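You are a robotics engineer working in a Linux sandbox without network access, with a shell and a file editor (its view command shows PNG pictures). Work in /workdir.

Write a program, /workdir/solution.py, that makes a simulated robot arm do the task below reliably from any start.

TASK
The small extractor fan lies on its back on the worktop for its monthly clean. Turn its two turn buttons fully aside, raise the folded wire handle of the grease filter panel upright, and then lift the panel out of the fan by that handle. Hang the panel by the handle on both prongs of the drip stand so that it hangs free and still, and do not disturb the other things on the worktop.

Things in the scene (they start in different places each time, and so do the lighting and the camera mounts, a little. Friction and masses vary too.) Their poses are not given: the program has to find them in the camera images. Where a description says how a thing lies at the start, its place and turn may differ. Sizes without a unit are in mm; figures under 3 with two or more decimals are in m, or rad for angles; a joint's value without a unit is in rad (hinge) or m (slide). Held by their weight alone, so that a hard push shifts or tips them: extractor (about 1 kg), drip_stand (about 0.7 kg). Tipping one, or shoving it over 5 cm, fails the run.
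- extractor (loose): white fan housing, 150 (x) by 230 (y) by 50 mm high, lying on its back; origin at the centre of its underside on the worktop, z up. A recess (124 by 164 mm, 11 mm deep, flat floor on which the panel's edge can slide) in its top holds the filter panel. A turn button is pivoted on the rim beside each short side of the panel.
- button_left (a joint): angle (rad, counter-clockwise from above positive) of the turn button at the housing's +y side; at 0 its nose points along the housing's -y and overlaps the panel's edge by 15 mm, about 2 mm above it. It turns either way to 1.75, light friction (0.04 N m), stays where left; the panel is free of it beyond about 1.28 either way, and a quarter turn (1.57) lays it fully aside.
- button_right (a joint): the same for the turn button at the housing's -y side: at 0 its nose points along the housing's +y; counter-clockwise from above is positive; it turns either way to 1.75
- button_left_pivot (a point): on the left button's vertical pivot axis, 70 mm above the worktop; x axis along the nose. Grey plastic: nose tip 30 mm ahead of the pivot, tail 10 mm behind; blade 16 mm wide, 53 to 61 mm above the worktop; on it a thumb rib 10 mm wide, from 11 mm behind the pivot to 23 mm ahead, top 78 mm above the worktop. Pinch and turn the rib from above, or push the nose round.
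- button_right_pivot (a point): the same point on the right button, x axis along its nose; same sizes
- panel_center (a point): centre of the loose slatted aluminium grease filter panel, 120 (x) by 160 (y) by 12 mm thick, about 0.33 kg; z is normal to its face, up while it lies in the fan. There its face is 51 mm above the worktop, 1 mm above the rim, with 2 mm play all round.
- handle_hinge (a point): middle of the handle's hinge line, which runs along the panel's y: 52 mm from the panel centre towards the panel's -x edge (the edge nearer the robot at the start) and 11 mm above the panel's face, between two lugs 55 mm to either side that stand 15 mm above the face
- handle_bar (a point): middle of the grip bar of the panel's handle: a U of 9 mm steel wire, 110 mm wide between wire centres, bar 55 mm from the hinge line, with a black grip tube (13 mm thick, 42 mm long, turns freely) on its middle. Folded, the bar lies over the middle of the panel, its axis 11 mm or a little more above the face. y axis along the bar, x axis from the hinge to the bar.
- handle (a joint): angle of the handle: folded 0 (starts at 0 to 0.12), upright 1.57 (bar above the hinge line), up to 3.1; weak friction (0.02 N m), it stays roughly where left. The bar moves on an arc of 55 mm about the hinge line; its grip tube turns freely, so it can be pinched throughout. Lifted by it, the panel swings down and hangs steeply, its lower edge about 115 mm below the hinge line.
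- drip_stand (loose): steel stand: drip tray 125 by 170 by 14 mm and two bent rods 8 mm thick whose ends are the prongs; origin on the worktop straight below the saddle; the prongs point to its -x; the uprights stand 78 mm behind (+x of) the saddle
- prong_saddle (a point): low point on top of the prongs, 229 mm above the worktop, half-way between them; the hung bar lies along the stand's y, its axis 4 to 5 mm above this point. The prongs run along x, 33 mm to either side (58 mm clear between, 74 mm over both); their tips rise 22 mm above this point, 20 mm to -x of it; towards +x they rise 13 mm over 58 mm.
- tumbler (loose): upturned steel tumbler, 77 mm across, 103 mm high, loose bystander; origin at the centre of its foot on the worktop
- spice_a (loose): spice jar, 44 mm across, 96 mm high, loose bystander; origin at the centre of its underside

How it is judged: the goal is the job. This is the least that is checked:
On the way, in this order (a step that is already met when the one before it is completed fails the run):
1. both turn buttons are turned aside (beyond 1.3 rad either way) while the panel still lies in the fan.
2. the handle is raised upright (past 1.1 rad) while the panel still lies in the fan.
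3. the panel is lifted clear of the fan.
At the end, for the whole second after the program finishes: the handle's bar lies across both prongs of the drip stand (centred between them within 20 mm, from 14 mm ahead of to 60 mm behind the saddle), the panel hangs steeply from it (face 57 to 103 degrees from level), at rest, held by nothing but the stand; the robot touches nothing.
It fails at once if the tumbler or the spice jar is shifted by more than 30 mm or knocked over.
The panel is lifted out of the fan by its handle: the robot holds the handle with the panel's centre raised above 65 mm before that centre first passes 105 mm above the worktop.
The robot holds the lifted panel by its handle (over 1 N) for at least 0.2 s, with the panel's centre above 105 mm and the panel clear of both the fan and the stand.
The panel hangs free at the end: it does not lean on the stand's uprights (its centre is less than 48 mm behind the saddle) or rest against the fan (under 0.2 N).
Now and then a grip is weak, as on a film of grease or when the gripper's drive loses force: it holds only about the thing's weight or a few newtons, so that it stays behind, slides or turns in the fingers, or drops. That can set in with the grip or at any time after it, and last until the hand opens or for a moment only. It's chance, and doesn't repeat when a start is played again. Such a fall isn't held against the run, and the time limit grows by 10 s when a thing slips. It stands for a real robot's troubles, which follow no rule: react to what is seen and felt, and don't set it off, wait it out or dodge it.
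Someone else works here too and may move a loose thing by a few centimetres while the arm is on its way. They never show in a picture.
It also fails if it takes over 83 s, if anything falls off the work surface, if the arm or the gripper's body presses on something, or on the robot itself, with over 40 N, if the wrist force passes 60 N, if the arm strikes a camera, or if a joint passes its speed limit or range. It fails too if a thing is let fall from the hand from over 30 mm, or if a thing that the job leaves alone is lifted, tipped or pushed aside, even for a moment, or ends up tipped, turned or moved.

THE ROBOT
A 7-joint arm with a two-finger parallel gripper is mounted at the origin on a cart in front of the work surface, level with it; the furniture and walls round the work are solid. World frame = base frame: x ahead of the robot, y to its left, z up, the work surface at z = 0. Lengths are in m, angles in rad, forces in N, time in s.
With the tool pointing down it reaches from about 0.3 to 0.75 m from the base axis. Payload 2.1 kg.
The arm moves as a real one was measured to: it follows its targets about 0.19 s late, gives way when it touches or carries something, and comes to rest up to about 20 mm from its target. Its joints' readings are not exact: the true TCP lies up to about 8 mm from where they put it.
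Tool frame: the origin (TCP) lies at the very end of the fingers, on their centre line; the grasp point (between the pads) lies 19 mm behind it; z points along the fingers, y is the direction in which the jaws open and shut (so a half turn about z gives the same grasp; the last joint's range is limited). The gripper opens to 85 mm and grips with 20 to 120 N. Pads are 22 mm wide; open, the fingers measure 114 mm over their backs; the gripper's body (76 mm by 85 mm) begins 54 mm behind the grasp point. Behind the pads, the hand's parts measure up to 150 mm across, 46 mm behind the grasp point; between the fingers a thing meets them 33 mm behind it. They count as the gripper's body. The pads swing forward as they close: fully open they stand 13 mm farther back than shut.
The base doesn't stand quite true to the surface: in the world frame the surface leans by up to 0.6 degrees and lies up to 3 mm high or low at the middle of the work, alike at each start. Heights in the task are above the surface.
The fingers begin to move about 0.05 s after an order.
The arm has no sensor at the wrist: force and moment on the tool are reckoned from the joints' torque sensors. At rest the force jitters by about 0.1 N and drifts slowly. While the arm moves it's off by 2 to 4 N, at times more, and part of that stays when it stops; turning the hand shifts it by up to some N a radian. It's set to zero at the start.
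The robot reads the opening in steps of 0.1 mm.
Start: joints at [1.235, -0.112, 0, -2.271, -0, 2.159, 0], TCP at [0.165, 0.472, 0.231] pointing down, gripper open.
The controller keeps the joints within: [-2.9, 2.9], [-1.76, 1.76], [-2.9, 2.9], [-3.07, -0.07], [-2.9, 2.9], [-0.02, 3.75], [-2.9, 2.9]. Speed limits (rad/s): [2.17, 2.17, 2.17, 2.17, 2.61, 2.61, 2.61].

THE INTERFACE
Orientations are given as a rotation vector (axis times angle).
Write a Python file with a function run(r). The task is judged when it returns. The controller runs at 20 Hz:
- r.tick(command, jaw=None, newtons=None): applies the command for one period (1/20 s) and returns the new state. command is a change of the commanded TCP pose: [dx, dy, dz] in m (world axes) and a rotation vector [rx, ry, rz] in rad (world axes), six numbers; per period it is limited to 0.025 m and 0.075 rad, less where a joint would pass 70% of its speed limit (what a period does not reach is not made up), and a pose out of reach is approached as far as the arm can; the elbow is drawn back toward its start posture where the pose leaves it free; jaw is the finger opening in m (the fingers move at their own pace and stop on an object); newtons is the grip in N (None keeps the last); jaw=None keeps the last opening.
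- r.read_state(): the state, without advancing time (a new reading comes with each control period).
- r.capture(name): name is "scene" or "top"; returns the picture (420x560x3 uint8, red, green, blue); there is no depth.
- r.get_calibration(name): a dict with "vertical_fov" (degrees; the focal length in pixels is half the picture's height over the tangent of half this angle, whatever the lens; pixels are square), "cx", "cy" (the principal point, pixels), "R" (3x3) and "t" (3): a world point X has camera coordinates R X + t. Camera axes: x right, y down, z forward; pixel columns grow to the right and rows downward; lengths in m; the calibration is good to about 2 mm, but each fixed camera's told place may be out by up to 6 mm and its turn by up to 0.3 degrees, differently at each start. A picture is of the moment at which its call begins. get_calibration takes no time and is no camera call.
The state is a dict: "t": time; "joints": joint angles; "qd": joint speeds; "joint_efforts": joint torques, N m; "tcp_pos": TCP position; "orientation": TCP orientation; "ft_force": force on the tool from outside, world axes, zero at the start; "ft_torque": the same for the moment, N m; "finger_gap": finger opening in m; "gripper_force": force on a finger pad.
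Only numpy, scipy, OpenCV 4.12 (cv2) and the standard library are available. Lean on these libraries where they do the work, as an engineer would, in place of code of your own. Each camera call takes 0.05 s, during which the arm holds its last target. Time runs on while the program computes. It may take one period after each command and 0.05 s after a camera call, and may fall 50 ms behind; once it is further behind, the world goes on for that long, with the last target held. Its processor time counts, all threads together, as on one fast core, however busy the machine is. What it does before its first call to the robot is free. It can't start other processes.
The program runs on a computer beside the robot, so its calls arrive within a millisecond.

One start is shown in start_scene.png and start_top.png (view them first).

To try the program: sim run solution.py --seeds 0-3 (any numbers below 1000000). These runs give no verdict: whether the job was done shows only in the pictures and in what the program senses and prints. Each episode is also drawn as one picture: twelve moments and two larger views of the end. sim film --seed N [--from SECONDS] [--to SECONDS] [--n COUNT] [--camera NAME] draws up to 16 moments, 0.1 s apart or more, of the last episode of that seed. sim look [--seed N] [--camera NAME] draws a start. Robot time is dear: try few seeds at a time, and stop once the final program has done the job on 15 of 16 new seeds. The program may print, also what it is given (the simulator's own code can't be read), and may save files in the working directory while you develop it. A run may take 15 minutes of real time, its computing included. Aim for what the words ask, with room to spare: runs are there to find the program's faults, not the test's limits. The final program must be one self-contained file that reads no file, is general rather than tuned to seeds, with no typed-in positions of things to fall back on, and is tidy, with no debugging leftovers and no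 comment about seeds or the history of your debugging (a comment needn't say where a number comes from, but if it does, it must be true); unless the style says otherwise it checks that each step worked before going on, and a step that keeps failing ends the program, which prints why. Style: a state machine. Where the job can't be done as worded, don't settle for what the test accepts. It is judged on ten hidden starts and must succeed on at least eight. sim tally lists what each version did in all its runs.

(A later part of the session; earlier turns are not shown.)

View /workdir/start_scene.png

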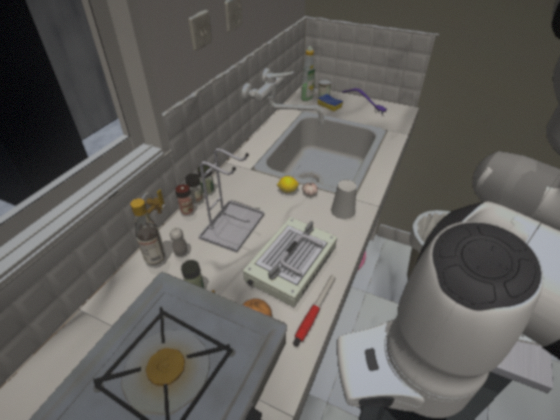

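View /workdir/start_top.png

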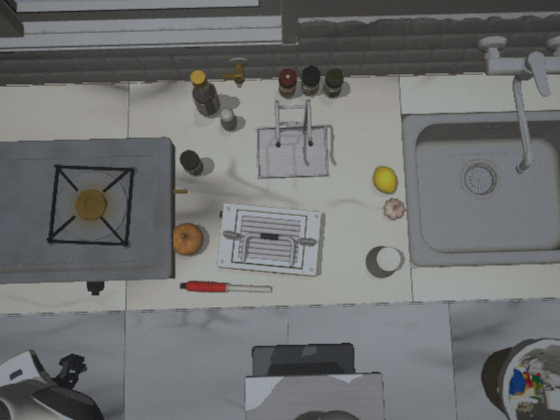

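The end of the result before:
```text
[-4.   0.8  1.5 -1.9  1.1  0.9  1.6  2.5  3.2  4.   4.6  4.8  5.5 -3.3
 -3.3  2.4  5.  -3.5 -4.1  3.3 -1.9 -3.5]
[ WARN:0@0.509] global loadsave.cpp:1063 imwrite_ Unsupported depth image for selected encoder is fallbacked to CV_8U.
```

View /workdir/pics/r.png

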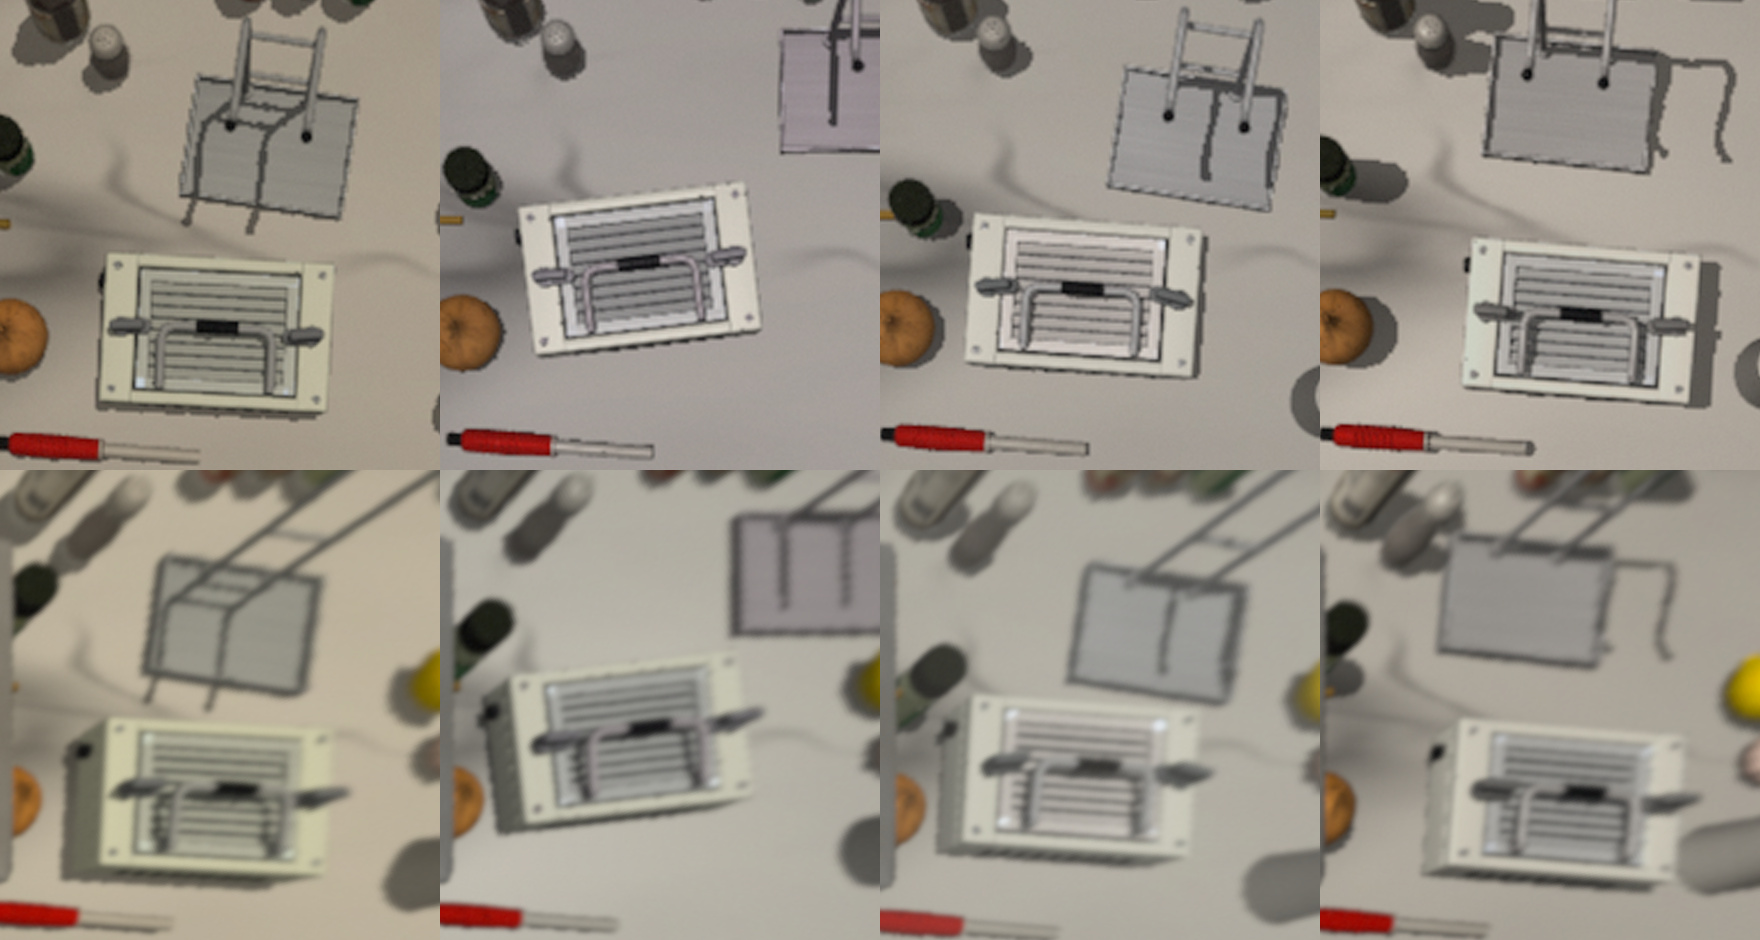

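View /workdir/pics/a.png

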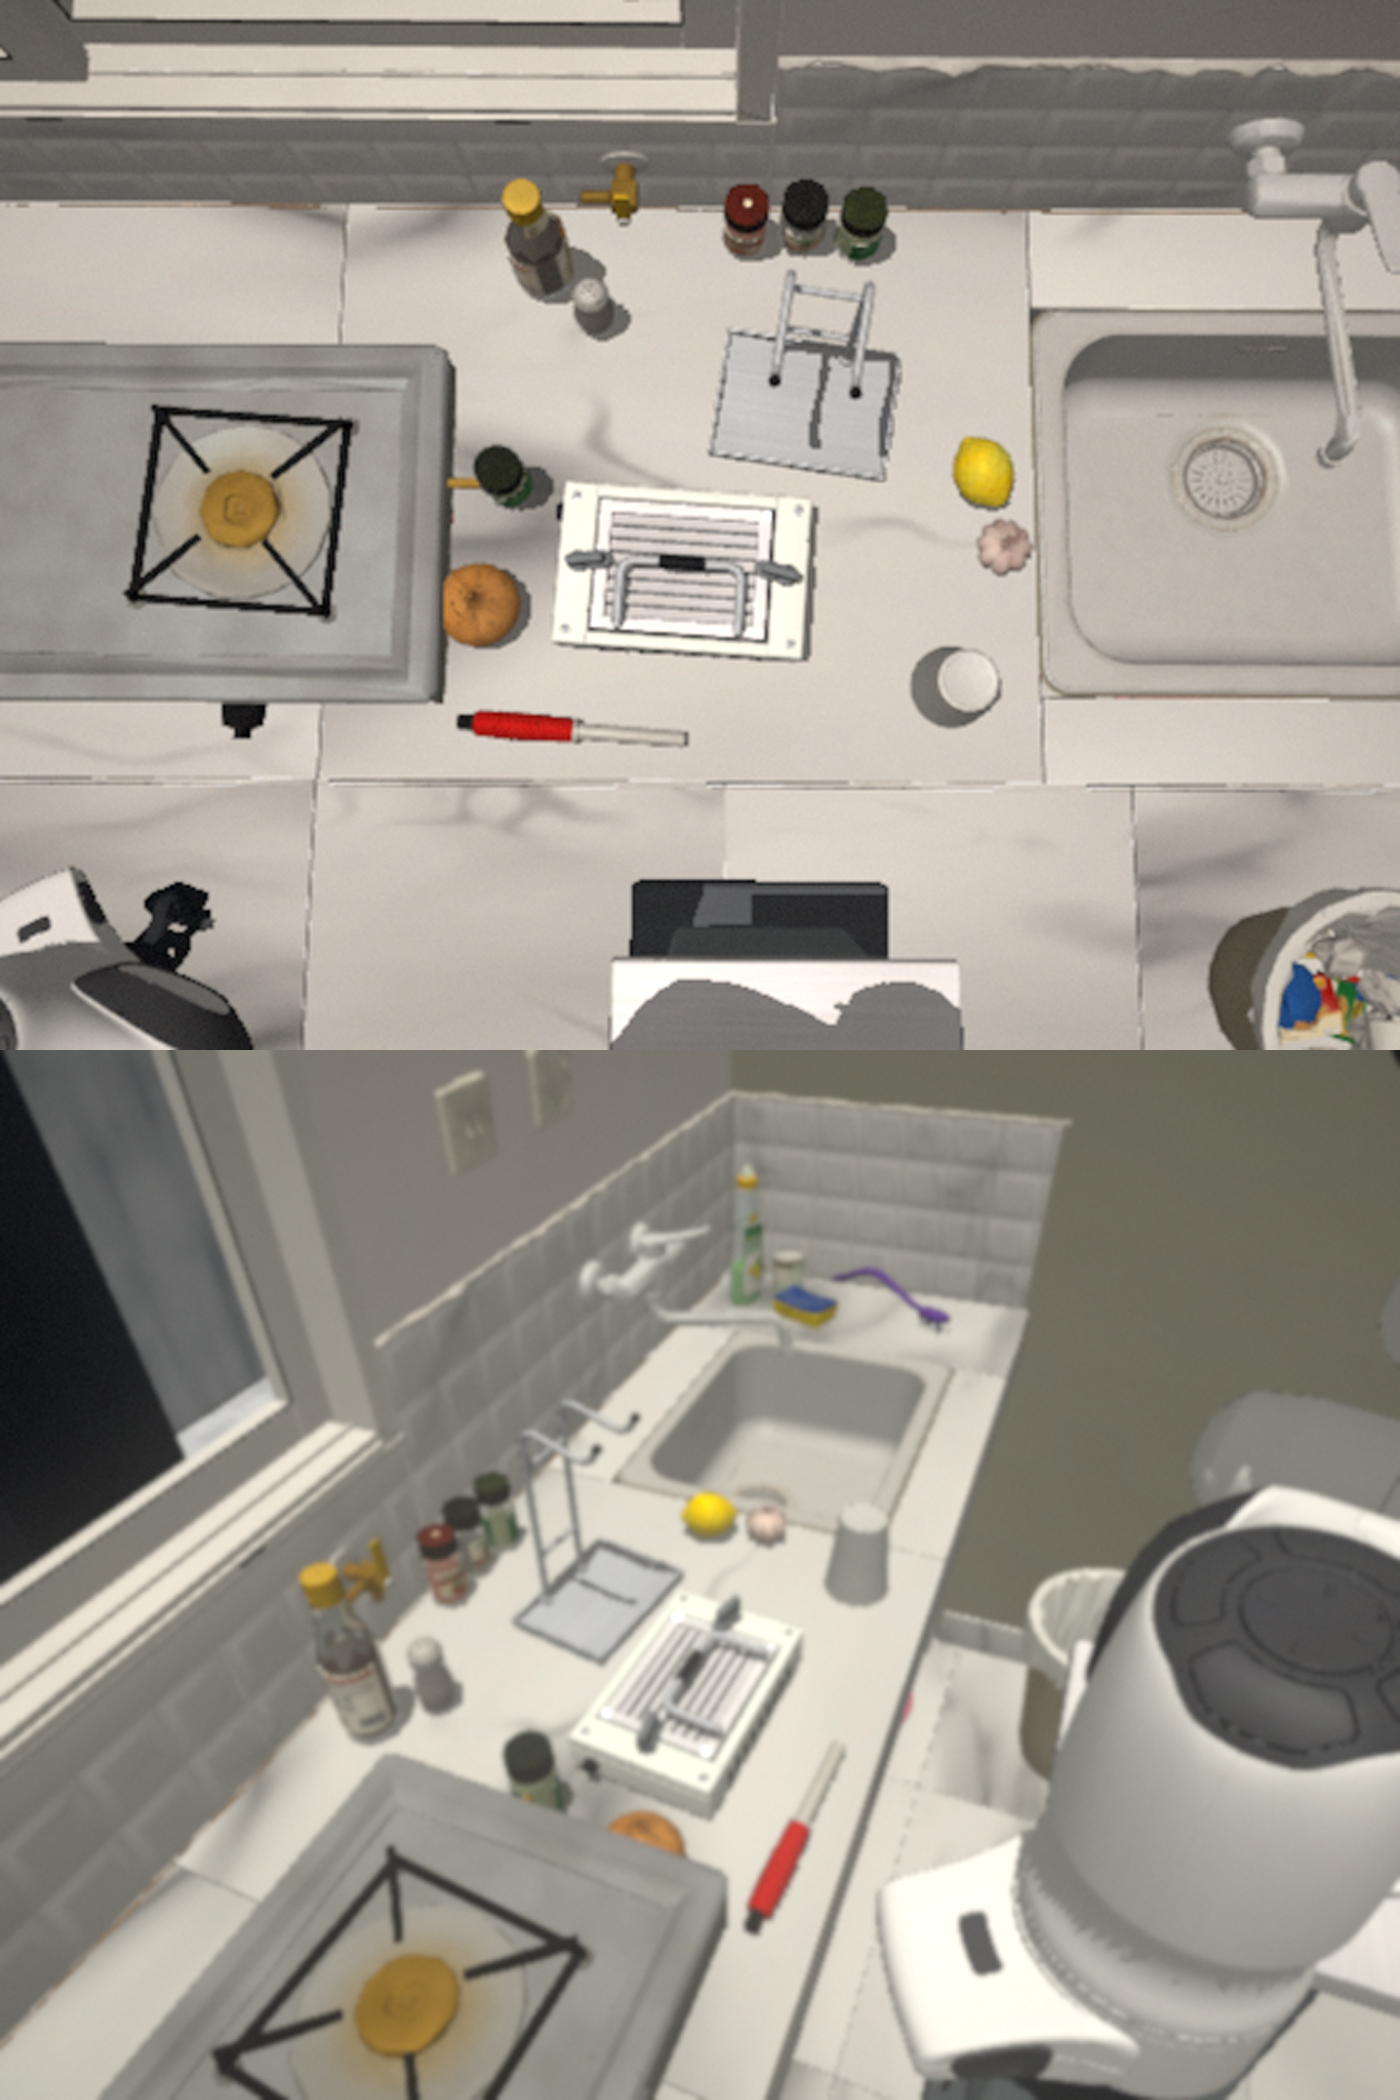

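```bash
cd /workdir; cat > dev/exp1.py <<'E'
import numpy as np, cv2, pickle
from scipy.spatial.transform import Rotation as Ro
def run(r):
    s=r.read_state();P=s['tcp_pos'].copy();Q=Ro.from_rotvec(s['orientation']);log=[];pics=[]
    def down(y):return Ro.from_euler('z',y)*Ro.from_euler('x',np.pi)
    def tick(p,q,jaw=None):
        nonlocal P,Q
        s=r.tick(np.r_[p-P,(q*Q.inv()).as_rotvec()],jaw);P=p.copy();Q=q
        log.append(dict(s,P=P,Q=Q.as_rotvec(),jaw=jaw))
    def move(p,y,T,hold=1.0,jaw=None):
        p=np.array(p);p0=P;q0=Q;w=(down(y)*q0.inv()).as_rotvec();n=int(T*20)
        for i in range(1,n+1):
            u=i/n;u=u**3*(10-15*u+6*u*u);tick(p0+(p-p0)*u,Ro.from_rotvec(w*u)*q0,jaw)
        for i in range(int(hold*20)):tick(P,Q)
        s=log[-1];print(round(s['t'],2),p,np.round(1e3*(s['tcp_pos']-P),1),np.round((Ro.from_rotvec(s['orientation'])*Q.inv()).as_rotvec(),3),np.round(s['ft_force'],1))
    def pic():pics.append(dict(s=log[-1] if log else s,**{n:r.capture(n) for n in('top','scene')}))
    h=np.pi/2
    pic()
    move([.47,.18,.2],h,2.5);pic()
    move([.47,.18,.11],h,1.2,jaw=0.0);pic()
    move([.47,.18,.11],0,2.0,jaw=.05);pic()
    move([.47,.08,.11],h,2.0);pic()
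    for ax in range(3):
        for sg in(1,-1):
            for i in range(30):
                p=P.copy();p[ax]+=sg*.0008;tick(p,Q)
            for i in range(10):tick(P,Q)
    move([.43,.08,.27],h,1.5,jaw=.013);pic()
    move([.58,.02,.27],h,1.5);pic()
    pickle.dump(dict(log=log,pics=pics,cal={n:r.get_calibration(n) for n in('top','scene')}),open('/workdir/data/exp1.pkl','wb'))
E
sim run dev/exp1.py --seeds 1
cat > dev/p1.py <<'E'
import pickle,numpy as np,cv2
d=pickle.load(open('data/exp1.pkl','rb'))
cv2.imwrite('pics/a.png',np.vstack([np.hstack([cv2.resize(p[n][60:360,130:430,::-1],None,fx=2,fy=2,interpolation=cv2.INTER_CUBIC) for p in d['pics'][k:k+3]]) for k,n in((1,'scene'),(4,'scene'),(4,'top'))]))
E
python3 dev/p1.py; python3 -c "import matplotlib;print(matplotlib.__version__)"
```

View /workdir/pics/a.png

```text
seed 1: ran (30.7 s)
  peaks (forces smoothed over 0.04 s; joint_speed as a share of its limit): {'wrist_N': 0.89, 'joint_speed': 0.62}
  printed:
    3.6 [0.47 0.18 0.2 ] [-7.7 -3.  -1. ] [-0.011  0.01  -0.008] [ 0.7  3.2 -0.9]
    5.9 [0.47 0.18 0.11] [-2.5 -0.7 -1.4] [-0.014  0.016 -0.007] [1.6 1.7 1.3]
    9.0 [0.47 0.18 0.11] [-0.6 -0.5 -1. ] [-0.008  0.012  0.022] [-5.8  0.   1.5]
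    12.1 [0.47 0.08 0.11] [ 1.4  2.2 -5.2] [-0.002  0.027 -0.013] [ 2.8  2.  -0.8]
    26.7 [0.43 0.08 0.27] [ 2.9  1.1 -6. ] [ 0.012 -0.007 -0.004] [ 2.8  2.4 -0.5]
    29.3 [0.58 0.02 0.27] [-0.4  1.7 -4.9] [ 0.003 -0.012 -0.013] [ 2.6  1.6 -0.7]
seed 1 drawn, picture: /workdir/pics/film_5_1.png
1 run
Traceback (most recent call last):
  File "<string>", line 1, in <module>
    import matplotlib;print(matplotlib.__version__)
    ^^^^^^^^^^^^^^^^^
ModuleNotFoundError: No module named 'matplotlib'
```

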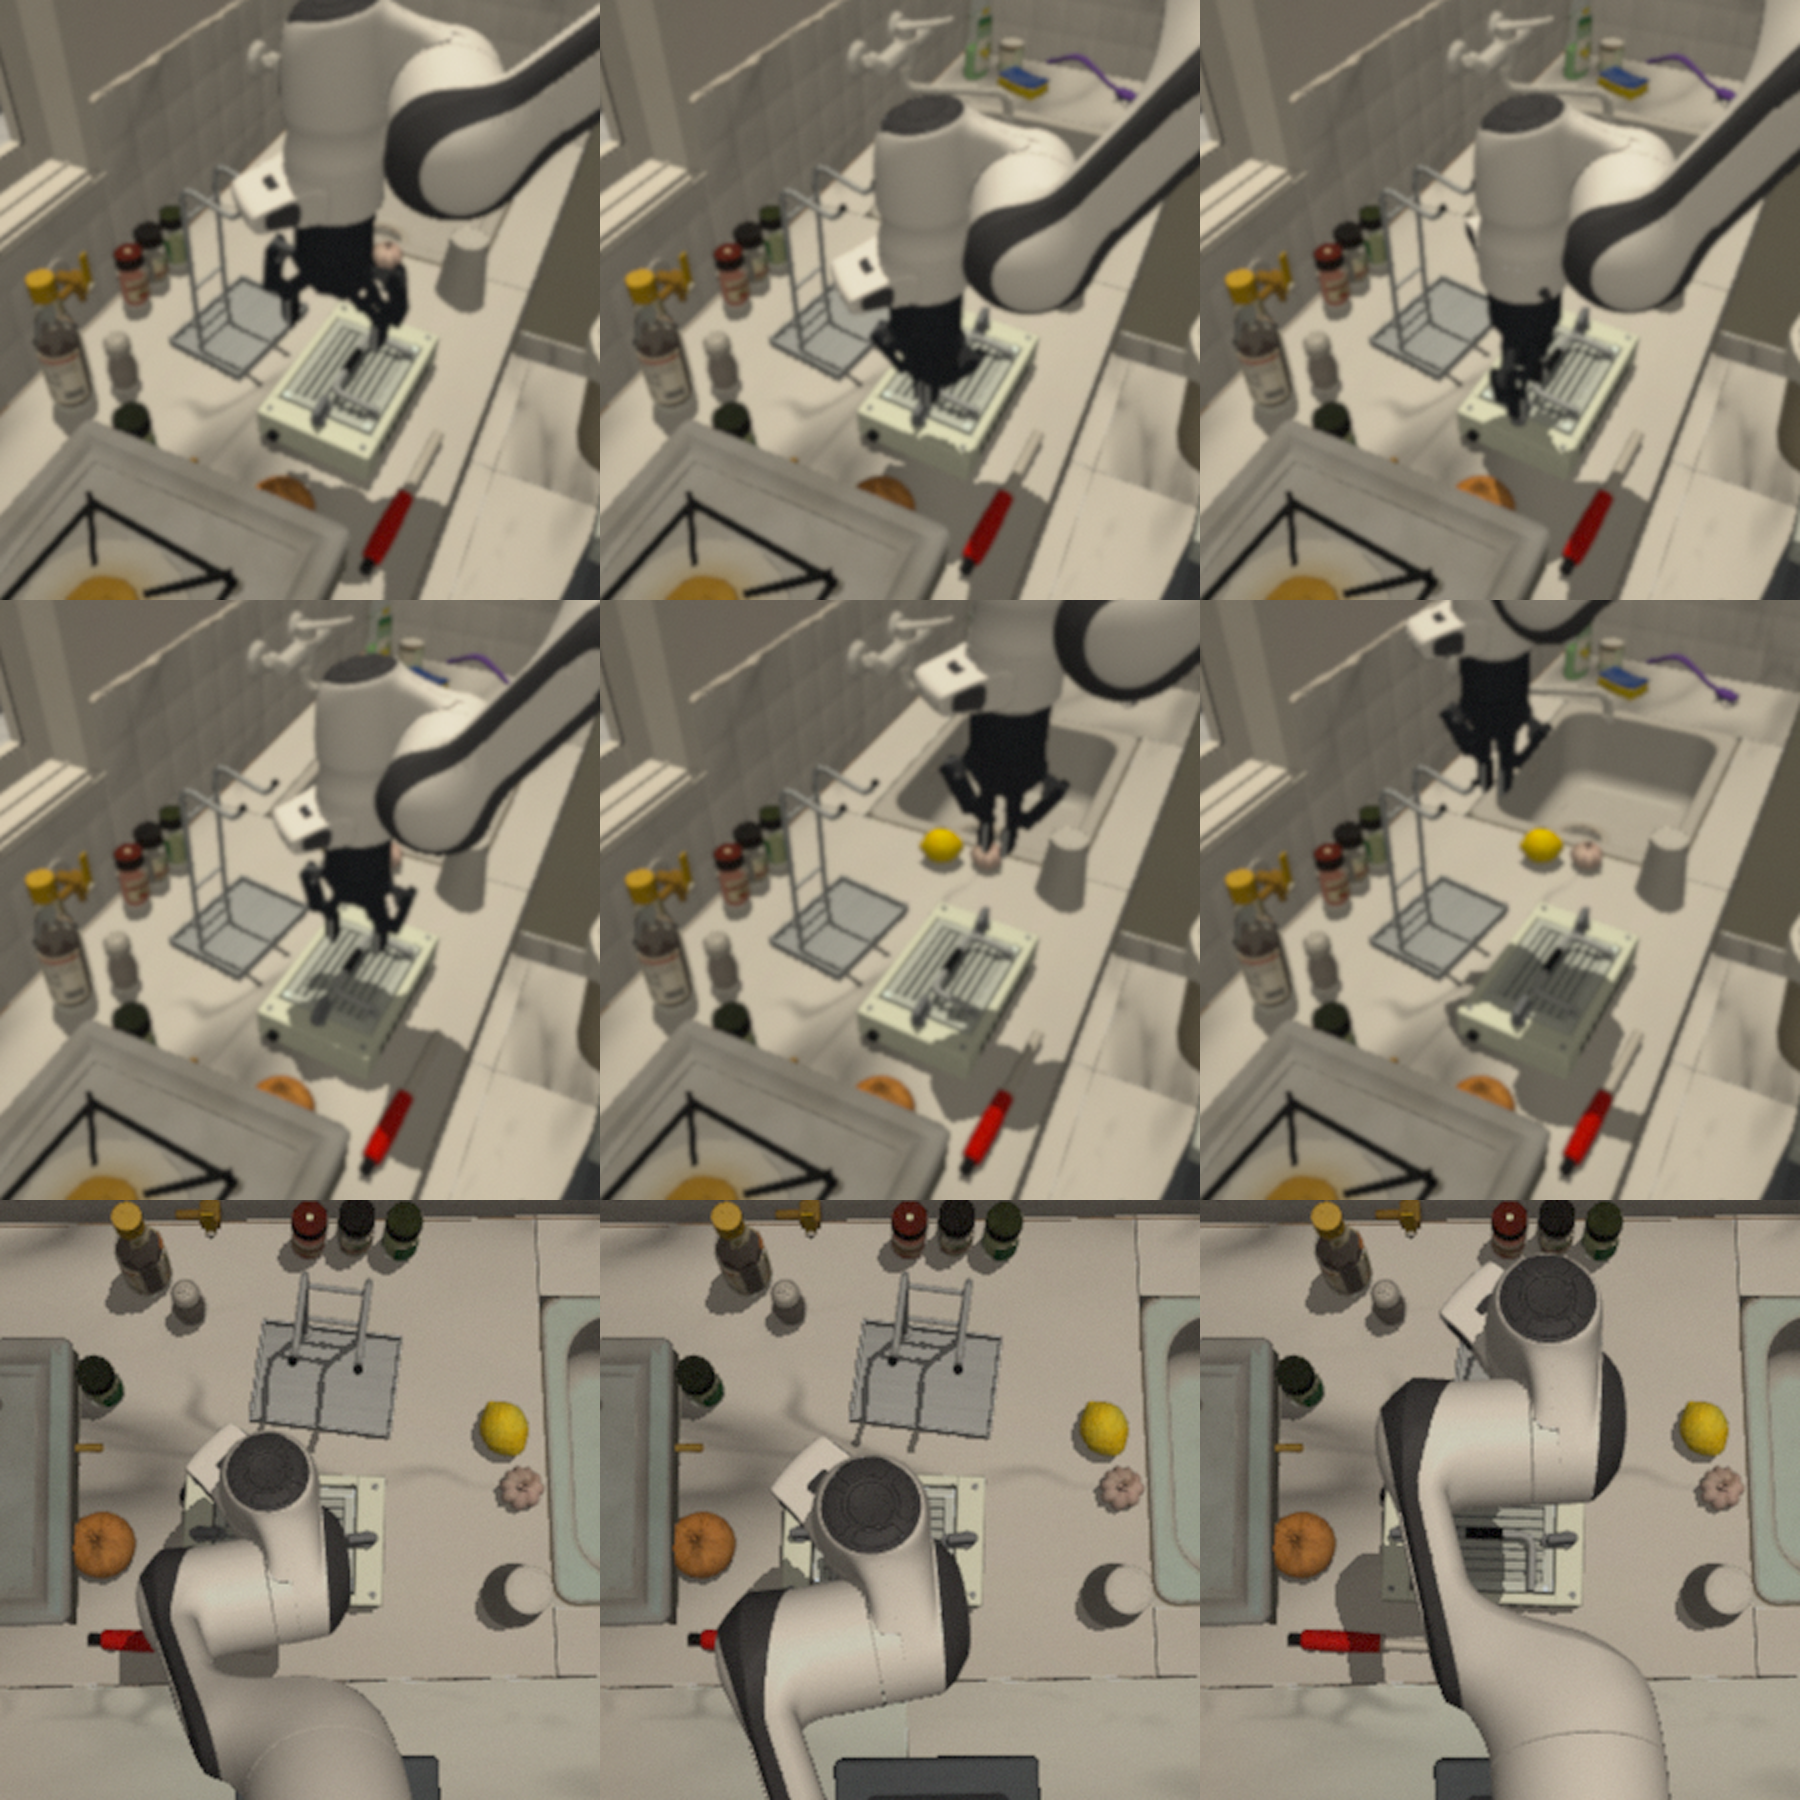

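```bash
cd /workdir; cat > dev/plot.py <<'E'
import numpy as np,cv2
COL=[(0,0,220),(0,150,0),(220,0,0),(0,150,200),(180,0,180),(150,150,0),(0,0,0)]
def plot(t,rows,fn,marks=(),W=1800,H=230):
    out=[]
    for name,Y in rows:
        Y=np.asarray(Y,float).reshape(len(t),-1);im=np.full((H,W,3),255,np.uint8)
        lo,hi=np.nanmin(Y),np.nanmax(Y);hi+=1e-9
        fx=lambda x:50+(x-t[0])/(t[-1]-t[0])*(W-60);fy=lambda y:H-15-(y-lo)/(hi-lo)*(H-30)
        st=10**np.floor(np.log10((hi-lo)/3));st*=5 if (hi-lo)/st>20 else 2 if (hi-lo)/st>10 else 1
        for y in np.arange(np.ceil(lo/st)*st,hi,st):
            cv2.line(im,(50,int(fy(y))),(W,int(fy(y))),(220,)*3);cv2.putText(im,'%.3g'%round(y,6),(0,int(fy(y))+4),0,.4,(0,0,0))
        for x in np.arange(np.ceil(t[0]),t[-1]):
            cv2.line(im,(int(fx(x)),0),(int(fx(x)),H),(230,)*3);cv2.putText(im,'%d'%x,(int(fx(x))-5,H-2),0,.35,(0,0,0))
        for k,(x,l) in enumerate(marks):
            if t[0]<=x<=t[-1]:
                cv2.line(im,(int(fx(x)),0),(int(fx(x)),H),(120,)*3)
                if not out:cv2.putText(im,l,(int(fx(x)),30+12*(k%3)),0,.4,(0,0,0))
        for k in range(Y.shape[1]):
            cv2.polylines(im,[(np.c_[fx(t),fy(Y[:,k])]*16).astype(np.int32)],False,COL[k%7],1,cv2.LINE_AA,4)
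        cv2.putText(im,name,(60,12),0,.5,(0,0,0));out.append(im)
    cv2.imwrite(fn,np.vstack(out))
E
cat > dev/p2.py <<'E'
import pickle,numpy as np
from plot import plot
from scipy.spatial.transform import Rotation as Ro
L=pickle.load(open('data/exp1.pkl','rb'))['log']
g=lambda k:np.array([l[k] for l in L])
t=g('t');P=g('P');X=g('tcp_pos');Pd=np.vstack([P[:1]]*3+[P[:-3]]);Q=g('Q');Qd=np.vstack([Q[:1]]*3+[Q[:-3]])
plot(t,[('vcmd',np.gradient(P,axis=0).clip(-.003,.003)*2e4),('v',np.gradient(X,axis=0).clip(-.003,.003)*2e4),('err vs delayed',1e3*(X-Pd)),('rot err',(Ro.from_rotvec(g('orientation'))*Ro.from_rotvec(Qd).inv()).as_rotvec()),('F',g('ft_force')),('M',g('ft_torque')),('qd',g('qd').clip(-.1,.1)),('gap',np.c_[g('finger_gap')*1e3,g('gripper_force')])],'pics/p.png')
E
python3 dev/p2.py
```

View /workdir/pics/p.png

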